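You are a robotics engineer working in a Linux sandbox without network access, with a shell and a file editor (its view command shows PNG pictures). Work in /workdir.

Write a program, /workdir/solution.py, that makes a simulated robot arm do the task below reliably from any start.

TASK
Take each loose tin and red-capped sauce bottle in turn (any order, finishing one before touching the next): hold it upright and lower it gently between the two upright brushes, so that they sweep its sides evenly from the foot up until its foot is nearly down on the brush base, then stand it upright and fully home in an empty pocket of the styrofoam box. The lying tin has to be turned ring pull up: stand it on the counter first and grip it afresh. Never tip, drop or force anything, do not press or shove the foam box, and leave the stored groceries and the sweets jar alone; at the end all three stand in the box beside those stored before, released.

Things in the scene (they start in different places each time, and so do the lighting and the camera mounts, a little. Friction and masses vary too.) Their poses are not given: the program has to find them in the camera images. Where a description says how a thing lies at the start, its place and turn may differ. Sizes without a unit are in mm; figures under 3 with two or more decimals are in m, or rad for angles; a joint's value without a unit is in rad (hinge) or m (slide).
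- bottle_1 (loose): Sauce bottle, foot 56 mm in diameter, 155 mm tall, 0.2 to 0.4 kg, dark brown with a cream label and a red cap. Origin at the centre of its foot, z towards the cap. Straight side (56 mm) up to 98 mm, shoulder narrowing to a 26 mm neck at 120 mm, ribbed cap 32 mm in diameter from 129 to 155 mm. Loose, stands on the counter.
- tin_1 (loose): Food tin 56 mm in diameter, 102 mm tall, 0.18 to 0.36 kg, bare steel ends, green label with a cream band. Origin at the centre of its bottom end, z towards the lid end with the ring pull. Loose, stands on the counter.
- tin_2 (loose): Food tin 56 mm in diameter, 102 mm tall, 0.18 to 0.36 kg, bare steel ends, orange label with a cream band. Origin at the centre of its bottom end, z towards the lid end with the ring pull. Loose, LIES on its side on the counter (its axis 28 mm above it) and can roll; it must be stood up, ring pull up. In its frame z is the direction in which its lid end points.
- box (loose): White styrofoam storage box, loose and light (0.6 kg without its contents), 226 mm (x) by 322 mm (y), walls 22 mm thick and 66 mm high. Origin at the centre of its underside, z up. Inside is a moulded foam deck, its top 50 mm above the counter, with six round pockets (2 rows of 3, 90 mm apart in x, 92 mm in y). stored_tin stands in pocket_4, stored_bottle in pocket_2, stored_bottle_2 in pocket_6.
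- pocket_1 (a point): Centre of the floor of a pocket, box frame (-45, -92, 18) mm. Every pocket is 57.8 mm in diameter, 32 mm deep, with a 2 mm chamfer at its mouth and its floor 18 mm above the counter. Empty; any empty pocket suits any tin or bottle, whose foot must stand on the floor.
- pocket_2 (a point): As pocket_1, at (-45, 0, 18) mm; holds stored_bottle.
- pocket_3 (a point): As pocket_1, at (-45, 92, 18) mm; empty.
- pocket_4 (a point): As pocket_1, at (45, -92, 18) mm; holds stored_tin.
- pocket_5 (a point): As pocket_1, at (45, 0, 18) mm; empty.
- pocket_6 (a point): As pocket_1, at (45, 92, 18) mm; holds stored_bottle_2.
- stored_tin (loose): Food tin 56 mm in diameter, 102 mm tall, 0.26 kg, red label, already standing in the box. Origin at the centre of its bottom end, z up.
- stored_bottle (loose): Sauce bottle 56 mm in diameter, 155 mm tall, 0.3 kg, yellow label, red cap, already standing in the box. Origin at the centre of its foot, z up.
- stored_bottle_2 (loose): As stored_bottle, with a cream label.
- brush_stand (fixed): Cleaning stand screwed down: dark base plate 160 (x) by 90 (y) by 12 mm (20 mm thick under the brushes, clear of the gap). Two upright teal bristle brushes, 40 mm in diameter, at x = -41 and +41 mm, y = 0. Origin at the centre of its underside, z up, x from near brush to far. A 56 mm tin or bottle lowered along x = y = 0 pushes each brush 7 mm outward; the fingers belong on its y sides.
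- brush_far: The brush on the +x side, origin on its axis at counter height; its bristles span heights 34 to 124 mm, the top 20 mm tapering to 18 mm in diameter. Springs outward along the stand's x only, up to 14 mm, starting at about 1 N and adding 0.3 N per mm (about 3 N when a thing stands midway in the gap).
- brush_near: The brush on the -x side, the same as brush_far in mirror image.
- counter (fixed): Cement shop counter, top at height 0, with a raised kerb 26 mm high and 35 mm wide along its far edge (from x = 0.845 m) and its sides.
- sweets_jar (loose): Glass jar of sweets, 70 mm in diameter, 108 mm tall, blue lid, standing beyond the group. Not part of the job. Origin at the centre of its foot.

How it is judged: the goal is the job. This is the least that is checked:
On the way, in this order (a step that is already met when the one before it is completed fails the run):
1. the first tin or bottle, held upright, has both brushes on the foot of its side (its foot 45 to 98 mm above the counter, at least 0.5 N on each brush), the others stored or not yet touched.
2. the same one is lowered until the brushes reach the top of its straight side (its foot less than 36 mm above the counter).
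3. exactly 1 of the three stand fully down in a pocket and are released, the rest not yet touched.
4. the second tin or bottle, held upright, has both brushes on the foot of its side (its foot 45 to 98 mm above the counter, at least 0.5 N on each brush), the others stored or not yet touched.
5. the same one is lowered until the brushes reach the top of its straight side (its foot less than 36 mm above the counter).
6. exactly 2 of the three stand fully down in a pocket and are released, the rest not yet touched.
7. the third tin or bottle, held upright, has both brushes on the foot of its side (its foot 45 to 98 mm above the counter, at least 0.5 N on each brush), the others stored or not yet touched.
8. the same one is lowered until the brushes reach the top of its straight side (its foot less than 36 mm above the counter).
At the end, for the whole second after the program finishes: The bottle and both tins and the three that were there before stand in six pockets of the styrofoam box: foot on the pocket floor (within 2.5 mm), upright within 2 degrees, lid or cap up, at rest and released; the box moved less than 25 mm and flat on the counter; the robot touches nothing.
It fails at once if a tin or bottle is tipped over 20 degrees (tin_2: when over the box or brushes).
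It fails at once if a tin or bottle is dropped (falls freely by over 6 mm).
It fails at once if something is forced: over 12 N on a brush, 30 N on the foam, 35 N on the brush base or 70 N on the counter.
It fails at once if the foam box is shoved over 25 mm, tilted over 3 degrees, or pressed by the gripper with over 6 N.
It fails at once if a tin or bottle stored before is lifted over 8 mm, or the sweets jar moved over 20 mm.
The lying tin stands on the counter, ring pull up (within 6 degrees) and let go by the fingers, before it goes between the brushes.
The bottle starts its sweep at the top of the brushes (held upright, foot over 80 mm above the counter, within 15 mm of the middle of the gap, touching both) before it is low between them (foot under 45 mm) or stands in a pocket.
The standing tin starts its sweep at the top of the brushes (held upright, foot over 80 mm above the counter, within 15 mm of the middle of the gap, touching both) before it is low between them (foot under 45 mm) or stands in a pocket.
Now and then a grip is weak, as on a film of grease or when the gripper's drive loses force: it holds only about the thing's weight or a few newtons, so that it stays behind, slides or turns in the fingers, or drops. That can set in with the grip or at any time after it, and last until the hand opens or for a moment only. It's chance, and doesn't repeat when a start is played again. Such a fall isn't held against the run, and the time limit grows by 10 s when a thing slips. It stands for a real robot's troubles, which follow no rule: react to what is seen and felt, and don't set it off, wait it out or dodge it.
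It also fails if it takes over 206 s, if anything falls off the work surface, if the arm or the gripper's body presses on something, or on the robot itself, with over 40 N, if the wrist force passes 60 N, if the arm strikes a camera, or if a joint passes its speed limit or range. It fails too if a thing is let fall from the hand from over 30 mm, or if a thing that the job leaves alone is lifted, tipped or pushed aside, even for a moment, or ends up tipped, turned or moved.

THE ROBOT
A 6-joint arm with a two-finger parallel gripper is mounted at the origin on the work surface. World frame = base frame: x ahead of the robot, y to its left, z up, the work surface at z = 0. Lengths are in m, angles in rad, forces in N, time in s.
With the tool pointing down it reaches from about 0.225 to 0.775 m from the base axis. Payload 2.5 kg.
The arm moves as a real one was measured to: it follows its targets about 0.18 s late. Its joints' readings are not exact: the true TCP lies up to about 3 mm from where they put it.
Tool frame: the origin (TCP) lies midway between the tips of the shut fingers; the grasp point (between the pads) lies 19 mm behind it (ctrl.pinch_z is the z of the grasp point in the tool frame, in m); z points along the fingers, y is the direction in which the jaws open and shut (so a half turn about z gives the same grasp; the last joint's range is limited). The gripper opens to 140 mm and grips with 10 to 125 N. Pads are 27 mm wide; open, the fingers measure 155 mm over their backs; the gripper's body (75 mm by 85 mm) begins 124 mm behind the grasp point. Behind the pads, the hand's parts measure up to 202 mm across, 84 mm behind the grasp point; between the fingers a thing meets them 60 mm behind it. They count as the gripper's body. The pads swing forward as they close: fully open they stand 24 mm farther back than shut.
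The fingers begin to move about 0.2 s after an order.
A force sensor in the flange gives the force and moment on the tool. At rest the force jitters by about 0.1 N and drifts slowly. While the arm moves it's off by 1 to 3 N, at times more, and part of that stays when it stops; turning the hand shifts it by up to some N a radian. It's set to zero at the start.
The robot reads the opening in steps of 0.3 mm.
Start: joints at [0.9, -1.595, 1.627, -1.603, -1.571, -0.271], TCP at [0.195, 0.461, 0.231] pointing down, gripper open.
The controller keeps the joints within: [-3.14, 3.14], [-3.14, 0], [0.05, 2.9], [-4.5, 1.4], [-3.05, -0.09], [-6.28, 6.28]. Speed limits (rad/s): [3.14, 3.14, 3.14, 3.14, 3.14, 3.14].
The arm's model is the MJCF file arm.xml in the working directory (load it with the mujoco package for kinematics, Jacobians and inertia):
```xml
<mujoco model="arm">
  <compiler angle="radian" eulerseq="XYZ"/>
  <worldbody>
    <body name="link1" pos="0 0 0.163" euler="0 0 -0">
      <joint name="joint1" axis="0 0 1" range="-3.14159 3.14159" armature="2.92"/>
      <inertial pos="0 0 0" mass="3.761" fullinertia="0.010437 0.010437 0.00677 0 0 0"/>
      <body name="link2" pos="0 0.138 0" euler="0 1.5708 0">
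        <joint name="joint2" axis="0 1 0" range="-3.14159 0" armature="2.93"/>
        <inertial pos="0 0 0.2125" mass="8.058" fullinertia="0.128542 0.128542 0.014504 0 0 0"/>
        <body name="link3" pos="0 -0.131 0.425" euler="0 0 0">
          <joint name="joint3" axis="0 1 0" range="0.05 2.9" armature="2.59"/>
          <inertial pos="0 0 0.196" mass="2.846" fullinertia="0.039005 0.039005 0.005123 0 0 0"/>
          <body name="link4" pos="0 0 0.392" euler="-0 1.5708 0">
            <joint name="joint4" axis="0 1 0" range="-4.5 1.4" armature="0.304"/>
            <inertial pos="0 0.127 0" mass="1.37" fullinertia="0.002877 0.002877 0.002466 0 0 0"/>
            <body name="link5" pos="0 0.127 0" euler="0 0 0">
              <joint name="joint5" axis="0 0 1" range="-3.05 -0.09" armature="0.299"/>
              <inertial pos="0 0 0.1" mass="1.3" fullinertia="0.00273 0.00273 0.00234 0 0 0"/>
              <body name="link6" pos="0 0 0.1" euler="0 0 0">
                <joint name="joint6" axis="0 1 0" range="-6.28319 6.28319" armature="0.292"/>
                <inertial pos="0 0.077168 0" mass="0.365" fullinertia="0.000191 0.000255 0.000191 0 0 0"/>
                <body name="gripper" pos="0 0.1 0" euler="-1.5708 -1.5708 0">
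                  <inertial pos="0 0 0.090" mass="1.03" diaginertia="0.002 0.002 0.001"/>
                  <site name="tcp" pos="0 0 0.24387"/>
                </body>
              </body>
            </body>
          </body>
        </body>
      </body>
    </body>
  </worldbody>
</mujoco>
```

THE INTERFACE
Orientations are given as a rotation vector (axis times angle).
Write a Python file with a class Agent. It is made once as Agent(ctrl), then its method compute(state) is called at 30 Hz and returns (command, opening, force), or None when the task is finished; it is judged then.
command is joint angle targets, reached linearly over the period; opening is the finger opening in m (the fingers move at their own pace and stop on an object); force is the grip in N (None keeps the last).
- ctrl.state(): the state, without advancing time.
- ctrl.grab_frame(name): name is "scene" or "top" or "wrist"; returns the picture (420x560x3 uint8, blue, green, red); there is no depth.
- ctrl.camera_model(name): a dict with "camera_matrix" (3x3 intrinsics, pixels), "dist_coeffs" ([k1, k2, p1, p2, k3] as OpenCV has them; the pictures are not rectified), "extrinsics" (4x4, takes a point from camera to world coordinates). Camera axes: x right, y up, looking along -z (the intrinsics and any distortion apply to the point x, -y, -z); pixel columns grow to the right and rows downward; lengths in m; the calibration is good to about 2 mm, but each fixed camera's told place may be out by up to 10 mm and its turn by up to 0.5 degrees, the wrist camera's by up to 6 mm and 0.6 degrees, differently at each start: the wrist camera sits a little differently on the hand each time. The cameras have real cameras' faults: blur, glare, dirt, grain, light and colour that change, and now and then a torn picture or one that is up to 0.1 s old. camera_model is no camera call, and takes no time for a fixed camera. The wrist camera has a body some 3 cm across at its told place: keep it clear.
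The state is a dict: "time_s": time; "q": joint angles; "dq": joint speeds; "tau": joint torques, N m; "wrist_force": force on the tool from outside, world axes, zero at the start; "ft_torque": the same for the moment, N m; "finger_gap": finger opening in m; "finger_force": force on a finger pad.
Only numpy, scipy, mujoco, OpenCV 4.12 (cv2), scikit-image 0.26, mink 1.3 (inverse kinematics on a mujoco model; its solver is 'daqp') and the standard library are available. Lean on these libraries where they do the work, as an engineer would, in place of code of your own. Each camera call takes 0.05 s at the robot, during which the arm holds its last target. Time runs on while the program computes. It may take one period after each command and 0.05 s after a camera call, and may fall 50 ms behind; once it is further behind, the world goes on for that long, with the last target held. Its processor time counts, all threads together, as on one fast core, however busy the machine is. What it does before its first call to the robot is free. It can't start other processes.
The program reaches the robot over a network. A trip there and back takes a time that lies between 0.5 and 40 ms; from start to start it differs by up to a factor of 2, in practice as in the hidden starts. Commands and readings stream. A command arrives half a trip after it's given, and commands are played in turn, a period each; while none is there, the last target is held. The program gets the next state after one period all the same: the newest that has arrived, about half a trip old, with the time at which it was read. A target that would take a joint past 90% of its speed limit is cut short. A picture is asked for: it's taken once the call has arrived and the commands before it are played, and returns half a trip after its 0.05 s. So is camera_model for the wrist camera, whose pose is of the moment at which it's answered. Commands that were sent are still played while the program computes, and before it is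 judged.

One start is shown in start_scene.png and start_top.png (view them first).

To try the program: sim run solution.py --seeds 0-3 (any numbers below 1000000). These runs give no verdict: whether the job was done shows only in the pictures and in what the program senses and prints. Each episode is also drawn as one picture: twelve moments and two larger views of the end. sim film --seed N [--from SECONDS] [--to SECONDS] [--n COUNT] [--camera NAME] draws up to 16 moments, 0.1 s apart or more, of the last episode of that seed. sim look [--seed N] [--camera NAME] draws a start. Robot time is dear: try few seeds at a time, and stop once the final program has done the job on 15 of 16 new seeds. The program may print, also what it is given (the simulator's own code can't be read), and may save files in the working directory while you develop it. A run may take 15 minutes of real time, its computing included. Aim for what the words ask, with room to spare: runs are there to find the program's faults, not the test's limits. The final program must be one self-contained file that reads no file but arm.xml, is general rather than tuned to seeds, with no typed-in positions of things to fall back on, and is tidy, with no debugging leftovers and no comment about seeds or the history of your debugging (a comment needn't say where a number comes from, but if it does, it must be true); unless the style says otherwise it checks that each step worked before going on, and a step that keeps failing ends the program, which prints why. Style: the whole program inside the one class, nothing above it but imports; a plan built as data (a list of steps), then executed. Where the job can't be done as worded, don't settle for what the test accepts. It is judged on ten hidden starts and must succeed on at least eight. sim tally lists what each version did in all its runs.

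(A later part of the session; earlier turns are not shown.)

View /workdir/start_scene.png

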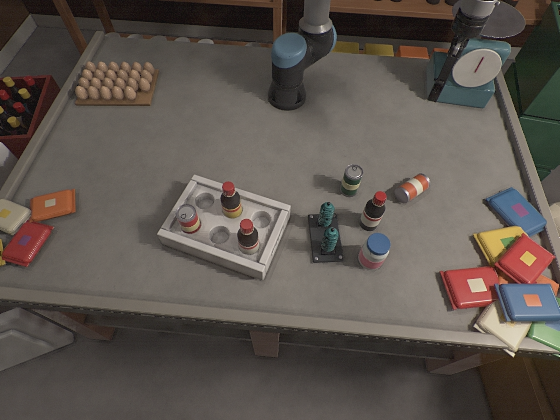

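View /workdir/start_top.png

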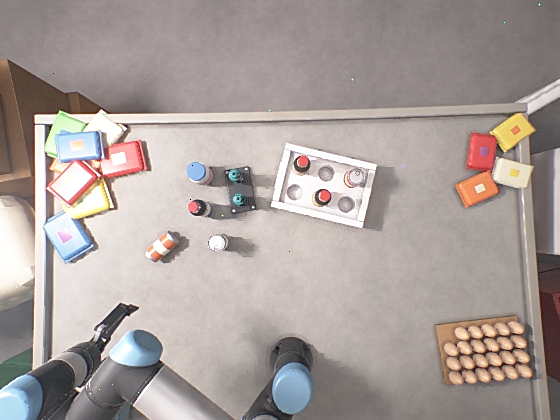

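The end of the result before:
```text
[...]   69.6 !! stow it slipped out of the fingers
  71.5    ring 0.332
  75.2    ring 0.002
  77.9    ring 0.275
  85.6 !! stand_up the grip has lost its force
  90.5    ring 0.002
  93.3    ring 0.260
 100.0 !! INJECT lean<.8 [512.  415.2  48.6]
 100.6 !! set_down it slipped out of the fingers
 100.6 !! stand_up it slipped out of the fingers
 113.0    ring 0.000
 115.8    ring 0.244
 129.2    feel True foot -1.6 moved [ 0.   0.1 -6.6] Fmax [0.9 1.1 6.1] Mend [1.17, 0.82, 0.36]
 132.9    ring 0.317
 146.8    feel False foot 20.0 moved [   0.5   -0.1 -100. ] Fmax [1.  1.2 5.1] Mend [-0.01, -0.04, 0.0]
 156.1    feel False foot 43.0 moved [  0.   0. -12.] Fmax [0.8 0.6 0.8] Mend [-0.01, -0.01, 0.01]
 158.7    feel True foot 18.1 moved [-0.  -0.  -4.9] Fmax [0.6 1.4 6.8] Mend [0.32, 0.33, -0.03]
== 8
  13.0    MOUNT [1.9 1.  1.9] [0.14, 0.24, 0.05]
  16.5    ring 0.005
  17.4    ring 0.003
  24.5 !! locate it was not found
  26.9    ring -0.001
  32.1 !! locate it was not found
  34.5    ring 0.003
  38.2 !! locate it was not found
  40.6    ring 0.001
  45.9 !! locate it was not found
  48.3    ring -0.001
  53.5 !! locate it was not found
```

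```bash
cd /workdir && cat dev/runs/s8.txt | head -100; cat dev/b_vision.py
```

```bash
cd /workdir && cat dev/d_plan.py; cat dev/show.py
```

```bash
cd /workdir && cat dev/a_head.py dev/c_motion.py; cat dev/dbg.py; sim tally
```

```text
   0.0 locate box [194.6 460.6 231.2  67.1   0. ]
   4.2    fit box [2] [591.6 -90.7   0. ] yaw 4.3 share 0.82 col 0.59
   4.2 calibrate box [539.9 -94.4 260.    3.4   0. ]
   5.0    fit box [3] [591.6 -90.7   0. ] yaw 4.3 share 0.82 col 0.60
   7.2    fit box [4] [593.8 -88.1   0. ] yaw 4.4 share 0.87 col 0.53
  10.8    fit box [5] [593.6 -92.4   0. ] yaw 4.4 share 0.85 col 0.57
  13.0    fit box [6] [591.7 -90.5   0. ] yaw 4.4 share 0.82 col 0.66
  13.0    fit box [3, 4, 5, 6] [594.  -90.6  -0.2] yaw 4.4 share 0.82 col 0.65
  13.0    MOUNT [1.9 1.  1.9] [0.14, 0.24, 0.05]
  13.0 locate stand [531.8 -95.2 200.    4.3   0. ]
  14.8    fit stand [7] [550.  181.4  -0. ] yaw -171.8 share 0.79 col 0.86
  14.8 locate tin_1 [486.9 173.  200.    6.3   0. ]
  16.5    fit tin_1 [8] [412.1 253.7   0. ] yaw 0.0 share 0.53 col 0.09
  16.5    ring 0.005
  17.4    fit tin_1 [11] [411.9 253.7   0. ] yaw 0.0 share 0.52 col 0.09
  17.4    ring 0.003
  19.4    fit tin_1 [12] [ 541.7 -242.2   -0. ] yaw 0.0 share 0.23 col 0.07
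  21.0    fit tin_1 [13] [ 321.9 -218.5   -0. ] yaw 0.0 share 0.02 col 0.06
  24.5 !! locate it was not found
  24.5 locate tin_1 [194.6 460.6 231.2  67.1   0. ]
  26.9    fit tin_1 [16] [412.1 253.5   0. ] yaw 0.0 share 0.49 col 0.09
  26.9    ring -0.001
  26.9    fit tin_1 [16] [513.4  69.7  -0. ] yaw 0.0 share 0.31 col 0.08
  29.0    fit tin_1 [17] [ 541.7 -236.2   -0. ] yaw 0.0 share 0.27 col 0.07
  32.1 !! locate it was not found
  32.1 locate tin_1 [194.6 460.6 231.2  67.1   0. ]
  34.5    fit tin_1 [20] [411.9 253.3   0. ] yaw 0.0 share 0.51 col 0.09
  34.5    ring 0.003
  34.5    fit tin_1 [20] [513.5  69.7  -0. ] yaw 0.0 share 0.29 col 0.08
  36.6    fit tin_1 [21] [431.8 686.4  -0. ] yaw 0.0 share 0.34 col 0.06
  38.2 !! locate it was not found
  38.2 locate tin_1 [194.6 460.6 231.2  67.1   0. ]
  40.6    fit tin_1 [24] [412.2 253.6   0. ] yaw 0.0 share 0.50 col 0.09
  40.6    ring 0.001
  40.6    fit tin_1 [24] [510.2  68.6  -0. ] yaw 0.0 share 0.25 col 0.08
  42.7    fit tin_1 [25] [ 522.5 -282.3   -0. ] yaw 0.0 share 0.28 col 0.06
  45.9 !! locate it was not found
  45.9 locate tin_1 [194.6 460.6 231.2  67.1   0. ]
  48.3    fit tin_1 [28] [412.2 253.6   0. ] yaw 0.0 share 0.49 col 0.09
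  48.3    ring -0.001
  48.3    fit tin_1 [28] [513.4  69.6  -0. ] yaw 0.0 share 0.28 col 0.08
  50.3    fit tin_1 [29] [ 541.7 -242.1   -0. ] yaw 0.0 share 0.27 col 0.07
  53.5 !! locate it was not found
    # ------------------------------------------------------------------ pictures

    def take_view(self, camera):
        """The median of three pictures, rectified, with its colour and edge evidence."""
        frames = [self.ctrl.grab_frame(camera) for _ in range(3)]
        model = self.cameras[camera]
        matrix = np.array(model["camera_matrix"])
        picture = np.maximum(np.minimum(frames[0], frames[1]),
                             np.minimum(np.maximum(frames[0], frames[1]), frames[2]))
        picture = cv2.undistort(picture, matrix, np.array(model["dist_coeffs"]))
        picture = cv2.GaussianBlur(picture.astype(np.float32), (0, 0), 0.7)
        middle = picture[20:280:4, 60:500:4].reshape(-1, 3) + 1
        brightness = middle.mean(axis=1, keepdims=True)
        picture /= np.median(middle / brightness, axis=0) * np.median(brightness)
        hue, _, value = cv2.split(cv2.cvtColor(picture, cv2.COLOR_BGR2HSV))
        lowest = np.minimum.reduce(cv2.split(picture))
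        saturation = (value - lowest) / (value + 0.15)
        vivid = np.clip((saturation - 0.1) / 0.2, 0, 1)
        colours = [np.clip(1.4 * saturation / full - 0.4, 0, 1)
                   * np.exp(-((np.abs(np.abs(hue - centre) - 180) - 180) / spread) ** 2)
                   for centre, spread, full in self.HUES.values()]
        colours += [np.clip((0.9 - value) / 0.35, 0, 1) * (1 - vivid),
                    np.clip((value - 0.9) / 0.4, 0, 1), 1 - vivid]
        dx, dy = (cv2.Sobel(picture, cv2.CV_32F, *order, scale=1 / 8) for order in ((1, 0), (0, 1)))
        mean = np.full((1, 3), 1 / 3)
        tensor = cv2.merge([cv2.transform(a * b, mean) for a, b in ((dx, dx), (dx, dy), (dy, dy))])
        field = tensor / (tensor[..., :1] + tensor[..., 2:] + 0.04 ** 2)
        state = self.ctrl.state()
        return SimpleNamespace(
            matrix=matrix, picture=picture, colours=np.array(colours, np.float32), tensor=tensor,
            coarse=cv2.GaussianBlur(field, (0, 0), 2.5), fine=cv2.GaussianBlur(field, (0, 0), 0.8),
            tool=self.tool_pose(state["q"]), gap=state["finger_gap"],
            fixed=None if camera == "wrist" else np.array(model["extrinsics"]))

    def eye(self, view):
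        return view.tool @ self.mount if view.fixed is None else view.fixed

    def project(self, view, points, eye=None):
        eye = self.eye(view) if eye is None else eye
        local = (points - eye[:3, 3]) @ (eye[:3, :3] * [1, -1, -1])
        return local[..., :2] / local[..., 2:] * view.matrix.diagonal()[:2] + view.matrix[:2, 2]

    def back_project(self, view, pixels, height):
        eye = self.eye(view)
        flat = (pixels - view.matrix[:2, 2]) / view.matrix.diagonal()[:2]
        rays = np.column_stack([flat, np.ones(len(flat))]) @ (eye[:3, :3] * [1, -1, -1]).T
        return eye[:3, 3] + rays * ((height - eye[2, 3]) / rays[:, 2:])

    @staticmethod
    def sample(image, pixels):
        """Bilinear samples at a 2-d array of pixel positions; zero outside the picture."""
        return cv2.remap(image, pixels.astype(np.float32), None, cv2.INTER_LINEAR)

    def cast_rays(self, view, points):
        """Where the lines of sight towards the points first meet the world model: geom, place."""
        origin = self.eye(view)[:3, 3].copy()
        rays = (points - origin) / np.linalg.norm(points - origin, axis=1, keepdims=True)
        hit, reach = np.zeros(len(points), np.int32), np.zeros(len(points))
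        mujoco.mj_multiRay(self.world, self.world_data, origin, rays.ravel(),
                           np.array([1, 0, 0, 0, 0, 0], np.uint8), True, -1, hit, reach, None,
                           len(points), 10.0)
        return hit, origin + rays * np.where(hit < 0, 10.0, reach)[:, None]

    def in_sight(self, view, name, pose, local_points):
        """Which points of a thing are in the picture and not hidden."""
        points = self.carry_points(pose, local_points)
        inside = np.all(np.abs(self.project(view, points) - view.matrix[:2, 2])
                        < view.matrix[:2, 2] - 8, axis=1)
        self.pose_world(view.tool, view.gap, **{name: pose})
        origin, (_, met) = self.eye(view)[:3, 3], self.cast_rays(view, points)
        return inside & (np.linalg.norm(met - origin, axis=1)
                         > np.linalg.norm(points - origin, axis=1) - 0.003)

    def outline(self, view, name, pose):
        """The visible edge points of a thing, in its own frame, and their picture normals."""
        thing = self.things[name]
        eye = (np.linalg.inv(pose) @ self.eye(view))[:3, 3]
        edges = [thing.edges]
        for x, y, z0, z1, r in thing.barrels:
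            away = np.hypot(eye[0] - x, eye[1] - y)
            if away > 1.5 * r and z1 - z0 > 0.02:
                heights = np.arange(z0 + 0.004, z1 - 0.002, 0.005 * max(1, 0.1 / away))
                for side in (-1, 1):
                    angle = np.arctan2(eye[1] - y, eye[0] - x) + side * np.arccos(r / away)
                    edges.append([[x + r * np.cos(angle), y + r * np.sin(angle), z, 0, 0, 1]
                                  for z in heights])
        edges = np.vstack(edges)
        edges = edges[self.in_sight(view, name, pose, edges[:, :3])]
        along = (self.project(view, self.carry_points(pose, edges[:, :3] + 0.001 * edges[:, 3:]))
                 - self.project(view, self.carry_points(pose, edges[:, :3])))
        normals = along[:, ::-1] * [1, -1] / (np.linalg.norm(along, axis=1, keepdims=True) + 1e-9)
        return edges[:, :3], normals

    @staticmethod
    def across(tensor, normals):
        """The part of a sampled structure tensor that lies along the normals."""
        nx, ny = normals[..., 0], normals[..., 1]
        return tensor[..., 0] * nx * nx + 2 * tensor[..., 1] * nx * ny + tensor[..., 2] * ny * ny

    def colour_match(self, view, name, poses):
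        """For each pose, how well the thing's colours agree with the picture (0 to 1)."""
        spots = self.things[name].spots
        points = self.carry_points(poses, spots[:, :3])
        sight = self.eye(view)[:3, 3] - points
        normals = spots[:, 3:6] @ np.swapaxes(poses[:, :3, :3], 1, 2)
        facing = (np.einsum("pij,pij->pi", normals, sight) / np.linalg.norm(sight, axis=2)).clip(0)
        pixels = self.project(view, points)
        logs, total = 0, 0
        for colour in np.unique(spots[:, 6]).astype(int):
            chosen = spots[:, 6] == colour
            seen = self.sample(view.colours[colour], pixels[:, chosen])
            share = (seen * facing[:, chosen]).sum(1) / (facing[:, chosen].sum(1) + 0.3)
            weight = 2 if colour < len(self.HUES) else 1
            logs, total = logs + weight * np.log(share + 0.03), total + weight
        return np.exp(logs / total)

    def edge_match(self, view, outline, poses, field):
        """For each pose, the share of the outline that lies on edges of the picture."""
        points, normals = outline
        if not len(points):
            return np.zeros(len(poses))
        pixels = self.project(view, self.carry_points(poses, points))
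        return self.across(self.sample(field, pixels), normals).mean(axis=1)

    def edge_targets(self, view, pose, outline, reach):
        """The nearest strong edge across each outline point: pixel, distance, strength."""
        points, normals = outline
        pixels = self.project(view, self.carry_points(pose, points))
        steps = np.arange(-reach - 1, reach + 1.01, 0.5)
        probes = pixels[:, None] + steps[:, None] * normals[:, None]
        profile = np.sqrt(self.across(self.sample(view.tensor, probes), normals[:, None]).clip(0))
        peaks = (profile[:, 2:-2] >= profile[:, 1:-3]) & (profile[:, 2:-2] > profile[:, 3:-1])
        ranked = peaks * profile[:, 2:-2] * np.exp(-(steps[2:-2] / reach) ** 2)
        rows, best = np.arange(len(points)), ranked.argmax(axis=1) + 2
        before, top, after = (profile[rows, best + shift] for shift in (-2, 0, 2))
        nudge = (0.5 * (after - before) / (2 * top - before - after).clip(1e-6)).clip(-0.5, 0.5)
        strengths = (ranked.max(axis=1) > 0) * np.clip((top - 0.01) / 0.04, 0, 1)
        distances = steps[best] + nudge
        return pixels + distances[:, None] * normals, distances, strengths

    # ------------------------------------------------------------------ pose estimation

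    @staticmethod
    def grid(spans, steps):
        """All offsets within the six spans, at the given steps of length and angle."""
        axes = [np.arange(-round(span / step), round(span / step) + 1) * step
                for span, step in zip(spans, np.repeat(steps, 3))]
        return np.stack(np.meshgrid(*axes, indexing="ij"), axis=-1).reshape(-1, 6)

    def centre_frame(self, name, pose):
        """World axes at the middle of a thing."""
        middle = getattr(self.things[name], "height", 0) / 2
        return self.rigid(pose[:3, 3] + middle * pose[:3, 2])

    def spot(self, name, views, lying=False):
        """Rough poses of a thing from its colours, as (match, pose), the likeliest first."""
        thing = self.things[name]
        turnable = lying or len(thing.blocks) > 0
        rest = self.rigid((0, 0, self.RADIUS), (0, np.pi / 2, 0)) if lying else np.eye(4)
        key = self.carry_points(rest, thing.key_point[None])[0]
        trials = self.shifted(rest, self.rigid(key), self.grid(
            (0.024, 0.024, 0, 0, 0, np.pi * turnable), (0.024 if turnable else 0.008, np.pi / 15)))
        guesses = []
        for view in views:
            blobs = cv2.GaussianBlur(view.colours[thing.key_colour], (0, 0), 3)
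            peaks = (blobs == cv2.dilate(blobs, np.ones((15, 15)))) & (blobs > 0.03)
            rows, columns = np.nonzero(peaks)
            order = np.argsort(-blobs[rows, columns])
            places = self.back_project(view, np.column_stack([columns, rows])[order], key[2])
            for place in [place for place in places if self.is_vacant(name, place)][:8]:
                poses = self.rigid(place - key) @ trials
                matches = self.colour_match(view, name, poses)
                guesses.append((matches.max(), poses[matches.argmax()]))
        found = []
        for _, guess in self.distinct(name, guesses)[:4]:
            pivot = self.centre_frame(name, guess)
            poses, matches = zip(*(self.search(name, view, guess, pivot,
                                               (0.02, 0.02, 0, 0, 0, 0.18 * turnable))
                                   for view in views))
            found.append((np.mean(matches), poses[np.argmax(matches)]))
        found = self.distinct(name, found)
        return [(match, pose) for match, pose in found if match > max(0.45, 0.6 * found[0][0])]

    def distinct(self, name, guesses):
        """The guesses at vacant places, the best first, without near repeats."""
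        kept = []
        for match, pose in sorted(guesses, key=lambda guess: -guess[0]):
            centre = self.centre_frame(name, pose)[:3, 3]
            if self.is_vacant(name, centre) and all(
                    np.linalg.norm(centre - self.centre_frame(name, other)[:3, 3]) > 0.03
                    for _, other in kept):
                kept.append((match, pose))
        return kept

    def is_vacant(self, name, place):
        """Whether a place is within reach and not taken by another known thing."""
        if place[0] < 0.15 or not 0.22 < np.hypot(*place[:2]) < 0.83:
            return False
        for other, thing in self.things.items():
            if other != name and thing.pose is not None:
                local = self.carry_points(np.linalg.inv(thing.pose), place[None])[0]
                apart = np.linalg.norm(thing.barrels[:, :2] - local[:2], axis=1).min()
                if apart < 0.035 and 0 < local[2] < thing.barrels[:, 3].max():
                    return False
        return True

    def search(self, name, view, pose, pivot, spans):
        """The best-matching pose within the spans of a guess; coarse to fine if it may turn."""
        passes = [((0.005, 0.06), view.coarse), ((0.0015, 0.02), view.fine)]
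        for steps, field in passes if spans[5] else passes[1:]:
            poses = self.shifted(pose, pivot, self.grid(spans, steps))
            colour = self.colour_match(view, name, poses)
            order = np.argsort(-colour)[:400]
            edges = self.edge_match(view, self.outline(view, name, poses[order[0]]),
                                    poses[order], field)
            matches = edges + colour[order]
            pose = poses[order[matches.argmax()]]
            spans = np.minimum(spans, 0.65 * np.repeat(steps, 3))
        return pose, matches.max()

    def fit(self, name, views, starts, pivot, spread, mount_spread=(0,) * 6):
        """Fits a thing's outline to the views, and the camera mount too if that has a spread.

        starts holds a first pose for each view. Returns the pose and the share of the
        outline that lies on an edge.
        """
        spreads = np.concatenate([spread, mount_spread])
        free = spreads > 0
        first_pose, first_mount, scaled = starts[0], self.mount, np.zeros(free.sum())

        def unpack(values):
            offsets = np.zeros(12)
            offsets[free] = values * spreads[free]
            return (self.shifted(first_pose, pivot, offsets[:6]),
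                    first_mount @ self.rigid(offsets[6:9], offsets[9:]))

        def misses(values):
            pose, mount = unpack(values)
            return np.concatenate([
                np.sum((self.project(view, self.carry_points(pose, points), view.tool @ mount)
                        - targets) * normals, axis=1) for view, points, normals, targets in pairs])

        outlines = [self.outline(view, name, start) for view, start in zip(views, starts)]
        if min(len(points) for points, _ in outlines) < 20:
            return first_pose, 0.0
        for reach in (4, 3, 2, 2, 2):
            pairs, strengths, weights = [], [], []
            for view, start, outline in zip(views, starts, outlines):
                targets, distances, strength = self.edge_targets(view, start, outline, reach)
                pairs.append((view, *outline, targets))
                strengths.append(strength)
                weights.append(strength / np.hypot(1, distances / (0.4 * reach)))
            weights = np.concatenate(weights)
            scaled = least_squares(lambda values: np.append(misses(values) * weights, values),
                                   scaled, method="lm", ftol=0.01).x
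            pose, self.mount = unpack(scaled)
            starts = [pose] * len(views)
        return pose, np.mean((np.abs(misses(scaled)) < 1.5) & (np.concatenate(strengths) > 0.25))

    def measure(self, name, view, guess, span=0.005, turn=0.04):
        """The pose of a resting thing near a guess, or None if the picture does not show it."""
        turn = turn if len(self.things[name].blocks) or self.lean(guess) > 1 else 0
        pose, _ = self.search(name, view, guess, self.centre_frame(name, guess),
                              (span, span, 0, 0, 0, turn))
        pose, share = self.fit(name, [view], [pose], self.centre_frame(name, pose),
                               (span, span, 0, 0, 0, turn))
        return pose if share > 0.42 else None

    def pinch_frame(self, view):
        """A frame at the grasp point with z up and y along the jaw axis."""
        return self.rigid((view.tool @ [0, 0, self.ctrl.pinch_z, 1])[:3],
                          (0, 0, np.arctan2(view.tool[0, 1], -view.tool[1, 1])))

    def edge_directions(self, view, scale, poses, points):
        """Edge direction and strength at points of a thing: a pattern that survives relighting."""
        pixels = self.project(view, self.carry_points(poses, points))
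        tensor = self.sample(getattr(view, scale), pixels)
        return np.hstack([tensor[..., 0] - tensor[..., 2], 2 * tensor[..., 1]])

    def learn_skin(self, view):
        """Points on the held thing's visible surface and outline, in its own frame."""
        pose = view.tool @ self.in_hand
        outline, _ = self.outline(view, self.held, pose)
        pixels = np.mgrid[160:400:3, 60:400:3].reshape(2, -1).T
        hit, met = self.cast_rays(view, self.back_project(view, pixels, 0.0))
        surface = self.carry_points(np.linalg.inv(pose), met[np.isin(hit, self.geoms[self.held])])
        tensor = self.sample(view.fine, self.project(view, self.carry_points(pose[None], surface)))
        edgy = np.argsort(-tensor[0, :, 0] - tensor[0, :, 2])[:350]
        return SimpleNamespace(view=view, pose=pose, points=np.vstack([outline, surface[edgy]]))

    def measure_in_hand(self, view):
        """The pose of the held thing in the tool frame, or None if it is not seen there.

        The thing is matched to how it looked when gripped, sliding along and turning in the pads.
        Gripped from above it hangs like a pendulum and can turn only a little.
        """
        skin, pivot, pose = self.skin, self.pinch_frame(view), view.tool @ self.in_hand
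        points = skin.points[self.in_sight(view, self.held, pose, skin.points)]
        if len(points) < 50:
            return None

        def best_within(pose, spans, steps, scale):
            offsets = self.grid(spans, steps)
            poses = self.shifted(pose, pivot, offsets)
            used = points[::2] if scale == "coarse" else points
            seen = self.edge_directions(view, scale, poses, used)
            learnt = self.edge_directions(skin.view, scale, skin.pose[None], used)
            norms = np.linalg.norm(seen, axis=1) * np.linalg.norm(learnt)
            likeness = seen @ learnt[0] / (norms + 1e-6)
            reluctance = np.abs(offsets).clip(0, [1, 0, 0.005, 0, 1, 0]) @ [5, 0, 4, 0, 0.2, 0]
            best = np.argmax(likeness - reluctance)
            return likeness[best], poses[best]

        best = pose
        for _ in range(3):
            last = best
            likeness, best = best_within(last, (0, 0, 0.003, 0, 0.03, 0), (0.0005, 0.01), "fine")
            if abs(best[2, 3] - last[2, 3]) < 0.002:
                break
        if likeness < 0.9:
            aslant = self.lean(skin.pose) > 1
            _, far = best_within(pose, (0.006 * aslant, 0, 0.045, 0, 0.7 if aslant else 0.15, 0),
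                                 (0.002, 0.05), "coarse")
            far_likeness, far = best_within(far, (0.001, 0, 0.004, 0, 0.06, 0),
                                            (0.001, 0.015), "fine")
            if far_likeness > likeness + 0.05:
                likeness, best = far_likeness, far
        return np.linalg.inv(view.tool) @ best if likeness > 0.45 else None

    def ring_pull_evidence(self, view, pose):
        """How clearly a small dark loop shows on the lid end of a tin at this pose."""
        across = np.arange(-0.024, 0.0241, 0.0005)
        face = np.stack([*np.meshgrid(across, across), np.full((len(across),) * 2, 0.102)], axis=-1)
        grey = self.sample(view.picture, self.project(view, self.carry_points(pose, face))).mean(2)
        closed = cv2.morphologyEx(grey, cv2.MORPH_CLOSE,
                                  cv2.getStructuringElement(cv2.MORPH_ELLIPSE, (15, 15)))
        lines = cv2.dilate(1 - grey / (closed + 0.05), np.ones((3, 3)))
        lines -= np.median(lines)
        angles = np.linspace(0, 2 * np.pi, 36, endpoint=False)
        circle = np.column_stack([np.cos(angles), np.sin(angles)])
        centres = np.vstack([circle * radius for radius in (0.006, 0.008, 0.010, 0.012, 0.014)])
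        loops = self.sample(lines, (centres[:, None] + 0.0065 * circle + 0.024) / 0.0005)
        return np.percentile(loops, 30, axis=1).max()
```

```text
    # ------------------------------------------------------------------ the plan

    def make_plan(self):
        """The steps as (action, thing). The tall bottle goes first, which clears the way."""
        plan = [(self.survey, "box"), (self.locate, "box"), (self.calibrate, "box")]
        plan += [(self.locate, name) for name in ("stand", "tin_1", "jar", "tin_2", "bottle_1")]
        for name in self.LOOSE:
            plan += [(action, name) for action in
                     (self.stand_up, self.pick, self.sweep, self.stow, self.check_stowed)]
        return plan + [(self.withdraw, "box")]

    def execute(self, plan):
        """Runs the plan. After a failed step the thing is put down, found and begun afresh."""
        failures = dict.fromkeys(self.things, 0)
        index, recovering = 0, False
        while index < len(plan):
            action, name = plan[index]
            try:
                if recovering:
                    yield from self.recover(name)
                    resume = self.check_stowed if name in self.pocket_of else self.stand_up
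                    index, recovering = plan.index((resume, name)), False
                else:
                    yield from action(name)
                    index += 1
            except self.Retry as reason:
                print(f"{self.state['time_s']:.1f} s, {action.__name__} {name}: {reason}")
                failures[name] += 1
                recovering = name in self.LOOSE and action != self.locate
                if failures[name] >= self.TRIES:
                    print(f"Stopped: {name} failed {self.TRIES} times.")
                    return
            except self.Abort as reason:
                print(f"Stopped at {action.__name__} {name}: {reason}.")
                return
        print("Done: all three were swept and stand in the box.")

    # ------------------------------------------------------------------ steps: finding

    def survey(self, _):
        """Makes first guesses at everything from the fixed cameras, the most striking first."""
        yield from self.settle()
        views = [self.take_view(camera) for camera in ("top", "scene")]
        for name in ("box", "stand", "jar", "bottle_1", "tin_2", "tin_1"):
            self.guesses[name] = self.spot(name, views, lying=name == "tin_2")
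            if self.guesses[name]:
                self.things[name].pose = self.guesses[name][0][1]

    def locate(self, name):
        """Confirms a guess with the wrist camera, or else looks for the thing in its pictures."""
        if (yield from self.confirm(name, self.guesses.pop(name, []), self.views)):
            return
        views = self.views + [self.take_view(camera) for camera in ("top", "scene")]
        guesses = [guess for view in views for guess in self.spot(name, [view], name == "tin_2")]
        if not (yield from self.confirm(name, self.distinct(name, guesses), [])):
            yield from self.travel(self.home, floor=0.28)
            raise self.Retry("it was not found")

    def viewpoint(self, place, yaw, height, ahead):
        """A hand pose from which a place is seen ahead of the fingers, drawn into reach."""
        position = place[:2] - ahead * np.array([np.cos(yaw), np.sin(yaw)])
        position *= np.clip(np.linalg.norm(position), 0.28, 0.70) / np.linalg.norm(position)
        return np.array([*position, height, yaw, 0])

    def confirm(self, name, guesses, views):
        """Tries the guesses in the wrist camera and takes the first that it bears out.

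        An earlier view is used if it shows the whole thing; new ones are added to views. The
        stand is seen from right above its gap, so that errors in its two halves cancel.
        """
        for _, guess in guesses[:3]:
            view = next((view for view in views[::-1] if self.shows_well(view, name, guess)), None)
            if view is None or name == "stand":
                centre = self.centre_frame(name, guess)[:3, 3]
                if name in ("box", "stand"):
                    yaw = self.equivalent_yaw(np.arctan2(guess[1, 0], guess[0, 0]), np.pi)
                    hand = self.viewpoint(centre, yaw, 0.26 if name == "box" else 0.2, 0.065)
                else:
                    yaw = self.equivalent_yaw(np.arctan2(centre[1], centre[0]))
                    hand = self.viewpoint(centre, yaw, 0.26, 0.12)
                yield from self.travel(hand, self.FREE_HEIGHT)
                view = yield from self.look()
                views.append(view)
            pose = self.measure(name, view, guess, span=0.025, turn=0.12)
            if self.is_shown(name, view, pose):
                self.things[name].pose = pose
                return True
        return False

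    def is_shown(self, name, view, pose):
        """Whether a fitted outline really is this thing: by its colours, or a tin by its lid."""
        if pose is None or not self.is_vacant(name, self.centre_frame(name, pose)[:3, 3]):
            return False
        if name.startswith("tin") and self.lean(pose) < 1:
            return self.ring_pull_evidence(view, pose) > self.RING_PULL
        return self.colour_match(view, name, pose[None])[0] > (0.2 if name in self.LOOSE else 0.1)

    def shows_well(self, view, name, pose):
        """Whether a thing lies wholly in the part of a wrist picture that the hand leaves free."""
        pixels = self.project(view, self.carry_points(pose, self.things[name].edges[:, :3]))
        across = np.abs(pixels[:, 0] - view.matrix[0, 2])
        return np.all((pixels[:, 1] > 20) & (across < 240) & ((pixels[:, 1] < 225) | (
            (pixels[:, 1] < 300) & (across < 100))))

    def calibrate(self, _):
        """Finds the wrist camera's place on the hand from views of the box at several turns."""
        box = self.things["box"]
        views, starts = [], []
        facing = self.equivalent_yaw(np.arctan2(box.pose[1, 0], box.pose[0, 0]), np.pi)
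        for turn, height in ((0, 0.26), (-np.pi / 2, 0.32), (np.pi / 2, 0.20), (0, 0.20)):
            yield from self.move(self.viewpoint(box.pose[:3, 3], facing + turn, height, 0.06))
            view = yield from self.look()
            pose = self.measure("box", view, box.pose, span=0.02)
            if pose is not None:
                views.append(view)
                starts.append(pose)
        if len(views) < 3:
            raise self.Retry("the box is not seen well enough")
        told_mount = self.mount
        pose, share = self.fit("box", views, starts, self.centre_frame("box", box.pose),
                               (0.01, 0.01, 0.001, 0.001, 0.001, 0.05), (0.003,) * 3 + (0.005,) * 3)
        if share < 0.5:
            self.mount = told_mount
            raise self.Retry("the views of the box do not agree")
        box.pose = self.rigid((*pose[:2, 3], 0), (0, 0, np.arctan2(pose[1, 0], pose[0, 0])))

    # ------------------------------------------------------------------ steps: standing up

    def end_for_end(self, name, pose):
        return pose @ self.rigid((0, 0, self.things[name].height), (0, np.pi, 0))

    def end_view(self, name, pose):
        """The best hand pose from which to see the lid end of a lying tin, and its worth."""
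        lid, axis = pose[:3, 3] + self.things[name].height * pose[:3, 2], pose[:3, 2]
        face = self.things[name].edges[:, :3]
        face = face[face[:, 2] == face[:, 2].max()] * [0.7, 0.7, 1]
        yaw = self.equivalent_yaw(np.arctan2(axis[1], axis[0]), np.pi)
        side = np.sign(axis[0] * np.cos(yaw) + axis[1] * np.sin(yaw))
        options = [(0.0, None)]
        for slant, distance in itertools.product((0.7, 0.55, 0.4), (0.33, 0.39)):
            hand = np.array([0, 0, 0, yaw, side * slant])
            eye = lid + distance * (np.sin(slant) * axis + [0, 0, np.cos(slant)])
            hand[:3] = eye - (self.hand_matrix(hand) @ self.mount)[:3, 3]
            if self.clearance(hand, self.opening) > 0.025 and self.is_reachable(hand):
                view = SimpleNamespace(tool=self.hand_matrix(hand), gap=self.opening, fixed=None,
                                       matrix=np.array(self.cameras["wrist"]["camera_matrix"]))
                seen = self.in_sight(view, name, pose, face).mean()
                options.append((seen ** 3 * np.sin(slant) / distance, hand))
        return max(options, key=lambda option: option[0])

    def find_lid_end(self, name):
        """Looks at the ends of a lying tin and turns its pose so that z points to the ring pull."""
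        thing = self.things[name]
        ends = [thing.pose, self.end_for_end(name, thing.pose)]
        ends.sort(key=lambda pose: pose[:2, 2] @ pose[:2, 3])
        seen = []
        for pose in ends:
            worth, hand = self.end_view(name, pose)
            if worth < 0.3:
                continue
            yield from self.travel(hand)
            view = yield from self.look()
            pose = self.measure(name, view, pose, span=0.01)
            if pose is not None:
                seen.append((self.ring_pull_evidence(view, pose), pose))
                if seen[-1][0] > 2.5 * self.RING_PULL:
                    break
        if not seen:
            raise self.Retry("neither end of the lying tin can be seen")
        evidence, pose = max(seen, key=lambda entry: entry[0])
        if len(seen) == 1 and evidence < self.RING_PULL:
            pose = self.end_for_end(name, pose)
        thing.pose = pose

    def slanted_grip(self, name, along, yaw, pitch):
        """The hand pose that grips a lying thing at a distance along it from its foot."""
        pose = self.things[name].pose
        hand = np.array([*pose[:3, 3] + along * pose[:3, 2] + [0, 0, 0.003], yaw, pitch])
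        return self.backed_off(hand, self.ctrl.pinch_z - self.setback(2 * self.RADIUS))

    def choose_slanted_grip(self, name):
        """Where along it, at what yaw and pitch and with what opening to grip a lying thing."""
        thing = self.things[name]
        heading = np.arctan2(thing.pose[1, 2], thing.pose[0, 2])
        options = []
        for along, slant, side, play in itertools.product(
                (0.06, 0.04, 0.08), np.radians(range(15, 50, 5)), (1, -1), (1, 0.6)):
            if (thing.height - along) * np.sin(slant) + thing.width / 2 * np.cos(slant) > 0.055:
                continue  # its top end would meet the gripper's body
            yaw = self.equivalent_yaw(heading + (side < 0) * np.pi)
            grip = self.slanted_grip(name, along, yaw, side * slant)
            gap = 2 * self.RADIUS + play * self.OPENING_PLAY
            room = min(self.clearance(self.backed_off(grip, distance), gap, [name], 0.012)
                       for distance in (0, 0.025, 0.05, 0.075))
            worth = (100 * room + 2 * play - abs(slant - 0.7) - 25 * abs(along - 0.06)
                     - 0.1 * abs(yaw - self.hand[3]))
            if room > 0.003:
                options.append((worth, along, grip, gap))
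        for _, along, grip, gap in sorted(options, key=lambda option: -option[0]):
            if self.is_reachable(grip) and self.is_reachable(self.backed_off(grip, 0.075)):
                return along, grip, gap
        raise self.Abort("there is no room to grip it where it lies")

    def stand_up(self, name):
        """Grips a lying thing aslant from its top end, turns it upright and sets it down."""
        thing = self.things[name]
        if self.lean(thing.pose) < 1:
            return
        self.opening = 2 * self.RADIUS + self.OPENING_PLAY
        if name.startswith("tin"):
            yield from self.find_lid_end(name)
        along, grip, self.opening = self.choose_slanted_grip(name)
        yield from self.travel(self.backed_off(grip, 0.075))
        self.remeasure(name, (yield from self.look()))
        heading = np.arctan2(thing.pose[1, 2], thing.pose[0, 2])
        grip = self.slanted_grip(name, along, self.equivalent_yaw(heading, np.pi), grip[4])
        yield from self.move(self.backed_off(grip, 0.07), grip, speed=0.12, bump=8)
        yield from self.close_on(name, 2 * self.RADIUS)
        yield from self.test_lift()
        yield from self.set_down(self.free_place())
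        yield from self.move(self.backed_off(self.hand, 0.08), speed=0.25)

    def free_place(self):
        """The hand pose that stands the held thing on a roomy spot of the counter nearby.

        Neither the spot nor the way there comes near the brushes or the box.
        """
        centre = self.centre_frame(self.held, self.held_pose())[:2, 3]
        spots = centre + self.grid((0.36, 0.36, 0, 0, 0, 0), (0.04, 1))[:, :2]
        reach = np.linalg.norm(spots, axis=1)
        usable = (spots[:, 0] > 0.25) & (abs(spots[:, 1]) < 0.48) & (reach > 0.33) & (reach < 0.68)
        for name, room in (("stand", 0.17), ("box", 0.28)):
            ways = np.linspace(centre, spots, 12)
            apart = np.linalg.norm(ways - self.things[name].pose[:2, 3], axis=2)
            usable &= (apart[-1] > room) & (apart.min(axis=0) > np.minimum(apart[0], room) - 0.02)
        options = sorted(itertools.product(spots[usable], np.pi / 4 * np.arange(-3, 5)),
                         key=lambda pair: np.linalg.norm(pair[0] - centre) + 0.08 * abs(pair[1]))
        for spot, turn in options:
            hand = self.hand_for_foot(np.append(spot, 0), self.equivalent_yaw(self.hand[3] + turn))
            way = (hand, self.backed_off(hand, 0.09), self.raised((hand + self.hand) / 2, 0.05))
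            if (self.clearance(hand, 0.08) > 0.03 and self.clearance(way[1], 0.08) > 0.02
                    and all(map(self.is_reachable, way))):
                return hand
        raise self.Abort("there is no free spot to stand it on")

    def set_down(self, hand):
        """Takes the held thing to a hand pose in which it stands, feels for support, lets go."""
        foot = (self.hand_matrix(hand) @ self.in_hand)[:3, 3]
        yield from self.travel(self.raised(hand, 0.02), floor=hand[2] + 0.025)
        yield from self.check_grip(tolerant=True)
        hand = self.hand_for_foot(foot, hand[3])
        if abs(hand[4]) > 1.35 or not self.is_reachable(hand):
            raise self.Abort("it has turned too far in the fingers to be stood up")
        yield from self.move(self.raised(hand, 0.02), speed=0.1, bump=10)
        yield from self.land(foot[2])

    def land(self, support, rest=None, give=None):
        """Lowers the held thing until it stands on a support at this height, then lets go."""
        thing = self.things[self.held]
        rest = (yield from self.weigh()) if rest is None else rest
        for _ in range(3):
            fall = self.held_pose()[2, 3] - support - 0.005
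            if fall > 0.002 and (yield from self.meets_support(fall, 0.02, rest, 7.0, give)):
                break
            if (yield from self.meets_support(0.012, 0.005, rest, 5.0, give)):
                break
            # A weak grip passes on little force: the thing stops and the fingers slide on.
            height = self.held_pose()[2, 3]
            yield from self.check_grip(tolerant=True)
            if height + 0.0025 < self.held_pose()[2, 3] < support + 0.005:
                break
        else:
            raise self.Retry("it met no support")
        yield from self.wait(0.15)
        if self.held_pose()[2, 3] > support + 0.008:
            yield from self.check_grip(tolerant=True)
        if self.held_pose()[2, 3] > support + 0.008:
            yield from self.move(self.raised(self.hand, 0.003))
            raise self.Retry("it stopped short of its support")
        yield from self.release()
        thing.pose = self.rigid((*thing.pose[:2, 3], support))

    # ------------------------------------------------------------------ steps: the job

    def remeasure(self, name, view):
        pose = self.measure(name, view, self.things[name].pose, span=0.01)
        if pose is None:
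            raise self.Retry("it is not seen where it should be")
        self.things[name].pose = pose

    def roomiest_yaw(self, hand, gap, ignore):
        """The yaw that leaves the fingers most room on their way down to a hand pose."""
        def worth(yaw):
            room = min(self.clearance(np.array([*hand[:2], hand[2] + height, yaw, 0]), gap, ignore,
                                      0.015) for height in (0, 0.03))
            return 100 * room - 0.1 * abs(yaw - hand[3]), room, yaw
        _, room, yaw = max(worth(hand[3] + turn) for turn in np.pi / 18 * np.arange(-9, 10))
        if room < 0.002:
            raise self.Abort("there is no room for the fingers")
        return yaw

    def top_grip(self, name, yaw):
        thing = self.things[name]
        height = thing.height - thing.depth - self.setback(thing.width)
        return np.array([*thing.pose[:3, 3] + height * thing.pose[:3, 2], yaw, 0])

    def sweep_yaw(self):
        """The yaw that puts the fingers on the y sides of the brush stand."""
        pose = self.things["stand"].pose
        return self.equivalent_yaw(np.arctan2(pose[1, 0], pose[0, 0]), np.pi)

    def pick(self, name):
        """Grips a standing thing from above: a tin by its side, the bottle by its cap."""
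        thing = self.things[name]
        self.opening = thing.width + self.OPENING_PLAY
        yaw = self.roomiest_yaw(self.top_grip(name, self.sweep_yaw()), self.opening, [name])
        yield from self.travel(self.raised(self.top_grip(name, yaw), thing.depth + 0.035))
        view = yield from self.look()
        self.remeasure(name, view)
        if name.startswith("tin") and self.ring_pull_evidence(view, thing.pose) < self.RING_PULL:
            raise self.Retry("no ring pull shows on top")
        grip = self.top_grip(name, yaw)
        yield from self.move(self.raised(grip, thing.depth + 0.02), grip, speed=0.13, bump=8)
        yield from self.close_on(name, thing.width)
        yield from self.test_lift()

    def test_lift(self):
        """Lifts a little and checks that the thing came along; if not, puts it back."""
        yield from self.move(self.raised(self.hand, 0.012), speed=0.06)
        try:
            yield from self.check_grip()
        except self.Retry:
            if self.held:
                former = self.things[self.held].pose
                yield from self.feel_down(0.012, 0.008, (yield from self.weigh()), 5.0)
                self.in_hand = np.linalg.inv(self.hand_matrix(self.hand)) @ former
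                yield from self.release()
            raise

    def check_grip(self, tolerant=False):
        """Measures the thing in the hand and returns the view. A slip fails unless tolerant."""
        view = yield from self.look()
        before, now = self.in_hand, self.measure_in_hand(view)
        if not tolerant and self.state["finger_force"] < 0.5 * self.GRIP_FORCE:
            raise self.Retry("the grip has lost its force")
        if now is None:
            if tolerant:
                return view
            raise self.Retry("it is not seen between the fingers")
        pinch = np.array([[0, 0, self.ctrl.pinch_z]])
        slid = np.linalg.norm(self.carry_points(now @ np.linalg.inv(before), pinch) - pinch)
        turned = np.linalg.norm(now[:3, 2] - before[:3, 2])
        if slid > 0.0028 or turned > 0.035:
            self.in_hand = now
            if not tolerant:
                raise self.Retry(f"it slid {1000 * slid:.0f} mm and turned "
                                 f"{np.degrees(turned):.0f} degrees in the fingers")
        return view

    def gap_point(self, height):
        return np.append(self.things["stand"].pose[:2, 3], height)

    def sweep(self, name):
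        """Lowers the held thing between the brushes, from above their tips nearly to the base."""
        if name in self.swept:
            return
        yaw = self.sweep_yaw()
        yield from self.travel(self.hand_for_foot(self.gap_point(self.SWEEP_TOP), yaw))
        yield from self.check_grip()
        rest = yield from self.feel_into(self.gap_point(self.BRUSH_TOP + 0.005), yaw, 0.009)
        push = yield from self.feel_down(self.held_pose()[2, 3] - self.SWEEP_BOTTOM, 0.022, rest,
                                         9.0, self.give_between_brushes)
        if push > 9.0:
            yield from self.move(self.raised(self.hand, 0.003))
            raise self.Retry("it jammed between the brushes")
        yield from self.check_grip()
        if push < 1.5:
            raise self.Retry("the brushes were not felt")
        self.swept.add(name)
        yield from self.move(self.raised(self.hand, self.SWEEP_TOP - self.SWEEP_BOTTOM), speed=0.12)
        yield from self.check_grip()

    def pocket_point(self, index, height):
        local = np.array([[*self.POCKETS[index], height]])
        return np.append(self.carry_points(self.things["box"].pose, local)[0, :2], height)

    def empty_pockets(self):
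        """The pocket amid the stored things comes first: it suits the high grip on the bottle."""
        return [index for index in (4, 2, 0) if index not in self.pocket_of.values()]

    def stow(self, name):
        """Lines the held thing up over a pocket, feels it in and down to the floor, lets go."""
        box, pocket = self.things["box"], self.empty_pockets()[0]
        seated = self.hand_for_foot(self.pocket_point(pocket, self.POCKET_FLOOR), self.hand[3])
        yaw = self.roomiest_yaw(seated, self.held_gap + self.OPENING_PLAY, [name])
        yield from self.travel(self.hand_for_foot(self.pocket_point(pocket, self.DECK + 0.03), yaw))
        view = yield from self.check_grip(tolerant=True)
        pose = self.measure("box", view, box.pose, span=0.01)
        mouth = [*self.POCKETS[pocket], self.DECK, 1]
        if pose is not None and np.linalg.norm((pose - box.pose) @ mouth) > 0.004:
            box.pose = pose  # it has moved; otherwise the pose from several views is the better one
        rest = yield from self.feel_into(self.pocket_point(pocket, self.DECK + 0.005), yaw, 0.012)
        yield from self.check_grip(tolerant=True)
        if self.held_pose()[2, 3] > self.DECK - 0.004:
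            raise self.Retry("it stayed on the rim of the pocket")
        yield from self.land(self.POCKET_FLOOR, rest, self.give_in_pocket)
        self.pocket_of[name] = pocket

    def check_stowed(self, name):
        """Draws the hand up and checks that the thing stands on the pocket floor."""
        thing = self.things[name]
        thing.pose = self.rigid(self.pocket_point(self.pocket_of[name], self.POCKET_FLOOR))
        yield from self.travel(self.raised(self.top_grip(name, self.hand[3]), thing.depth + 0.035))
        view = yield from self.look()
        pose, share = self.fit(name, [view], [thing.pose], self.centre_frame(name, thing.pose),
                               (0.001, 0.001, 0.003, 0, 0, 0))
        if share < 0.4 or np.any(np.abs(pose - thing.pose)[:3, 3] > (0.004, 0.004, 0.01)):
            del self.pocket_of[name]
            raise self.Retry("it does not stand home in the pocket")

    def withdraw(self, _):
        yield from self.move(self.raised(self.hand, 0.06))
        yield from self.settle()

    # ------------------------------------------------------------------ recovery

    def pocket_at(self, place, within):
        return next((index for index in self.empty_pockets() if np.linalg.norm(
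            self.pocket_point(index, place[2]) - place) < within), None)

    def put_down(self):
        """Stands the held thing on the nearest support: brush base, pocket floor or counter."""
        yield from self.check_grip(tolerant=True)
        foot = self.held_pose()[:3, 3]
        pocket = self.pocket_at(foot, 0.006)
        if np.linalg.norm(foot - self.gap_point(foot[2])) < 0.02:
            rest = None
            if foot[2] > self.BRUSH_TOP:
                rest = yield from self.feel_into(self.gap_point(self.BRUSH_TOP + 0.005),
                                                 self.sweep_yaw(), 0.009)
            yield from self.land(self.BRUSH_BASE, rest)
        elif pocket is not None and foot[2] < self.DECK - 0.005:
            yield from self.land(self.POCKET_FLOOR, give=self.give_in_pocket)
        else:
            yield from self.set_down(self.free_place())

    def resting_guesses(self, pose):
        """Where a thing let go at this pose may have come to rest without tipping over."""
        foot = pose[:3, 3]
        if self.lean(pose) > 1:
            heading = np.arctan2(pose[1, 2], pose[0, 2])
            return [self.rigid((*foot[:2], self.RADIUS), (0, 0, heading))
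                    @ self.rigid(turn=(0, np.pi / 2, 0))]
        if np.linalg.norm(foot - self.gap_point(foot[2])) < 0.02:
            return [self.rigid(self.gap_point(self.BRUSH_BASE))]
        in_box = self.carry_points(np.linalg.inv(self.things["box"].pose), foot[None])[0, :2]
        if np.any(np.abs(in_box) > (0.113, 0.161)):
            return [self.rigid((*foot[:2], 0))]
        pocket, on_deck = self.pocket_at(foot, 0.03), self.rigid((*foot[:2], self.DECK))
        if pocket is None:
            return [on_deck]
        return [self.rigid(self.pocket_point(pocket, self.POCKET_FLOOR)), on_deck]

    def recover(self, name):
        """Frees the hand and finds the thing again, wherever and however it has come to rest."""
        thing = self.things[name]
        yield from self.wait(0.2)
        if self.held:
            yield from self.put_down()
        elif self.opening < self.state["finger_gap"] or self.opening < thing.width:
            self.opening = max(self.state["finger_gap"], thing.width) + self.OPENING_PLAY
            yield from self.wait(0.6)
        guesses = self.resting_guesses(thing.pose)
        thing.pose = guesses[0]
        yield from self.move(self.backed_off(self.hand, np.clip(0.16 - self.hand[2], 0, 0.08)),
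                             speed=0.2)
        above = np.array([*self.hand[:2], max(self.hand[2], self.FREE_HEIGHT), self.hand[3], 0])
        yield from self.travel(above)
        self.opening = 0.1
        yield from self.wait(0.3)
        view = yield from self.look()
        for guess in guesses:
            confined = guess[2, 3] in (self.BRUSH_BASE, self.POCKET_FLOOR)
            pose = self.measure(name, view, guess, span=0.003 if confined else 0.02, turn=0.2)
            if self.is_shown(name, view, pose):
                thing.pose = pose
                break
        else:
            yield from self.search_counter(name)
        pocket = self.pocket_at(thing.pose[:3, 3], 0.004)
        if pocket is not None and thing.pose[2, 3] < self.DECK and name in self.swept:
            self.pocket_of[name] = pocket

    def search_counter(self, name):
        """Takes the arm out of the way and looks for a lost thing, standing or lying."""
        yield from self.travel(self.home, floor=0.28)
        yield from self.settle()
        views = [self.take_view(camera) for camera in ("top", "scene")]
        guesses = sorted(self.spot(name, views) + self.spot(name, views, lying=True),
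                         key=lambda guess: -guess[0])
        if not (yield from self.confirm(name, guesses, [])):
            raise self.Retry("it was not found again")

import sys
exec(open('dev/off.py').read())
def load(seed):
    D=pickle.load(open(f'dev/runs/s{seed}.pk','rb'))
    a=A.__new__(A); a.ctrl=Fake(); a.ctrl.pinch_z=-0.0188; a.held=None; a.things=a.build_things(); a.build_world(); a.cameras=D['cams']
    a.arm=mink.Configuration(mujoco.MjModel.from_xml_path('arm.xml')); a.D=D
    def view(k):
        V=D['V'][k]; a.ctrl.r=[dict(im=cv2.imdecode(i,1),st=V['st']) for i in V['im']]; a.ctrl.i=0
        a.mount=V['mount']; a.held=V['held']; a.in_hand=V['in_hand']
        for n,p in V['poses'].items(): a.things[n].pose=p
        v=a.take_view(V['cam']); v.raw=a.ctrl.r[0]['im']; return v
    a.view=view; return a
def tile(ims,n):
    ims=ims+[0*ims[0]]*(-len(ims)%n); return np.vstack([np.hstack(ims[i:i+n]) for i in range(0,len(ims),n)])
if __name__=='__main__' and len(sys.argv)>1:
    ims=[]
    for arg in sys.argv[1:]:
        seed,ks=arg.split(':'); a=load(seed)
        for k in map(int,ks.split(',')):
            v=a.view(k); im=draw(a,v,{f[0]:f[2] for f in a.D['F'] if f[1]==[k]})[:720,200:920].copy()
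            cv2.putText(im,f'{seed}:{k}',(5,25),0,.8,(0,255,255),2); ims.append(im)
    cv2.imwrite('dev/m.png',tile(ims,min(3,len(ims))))
```

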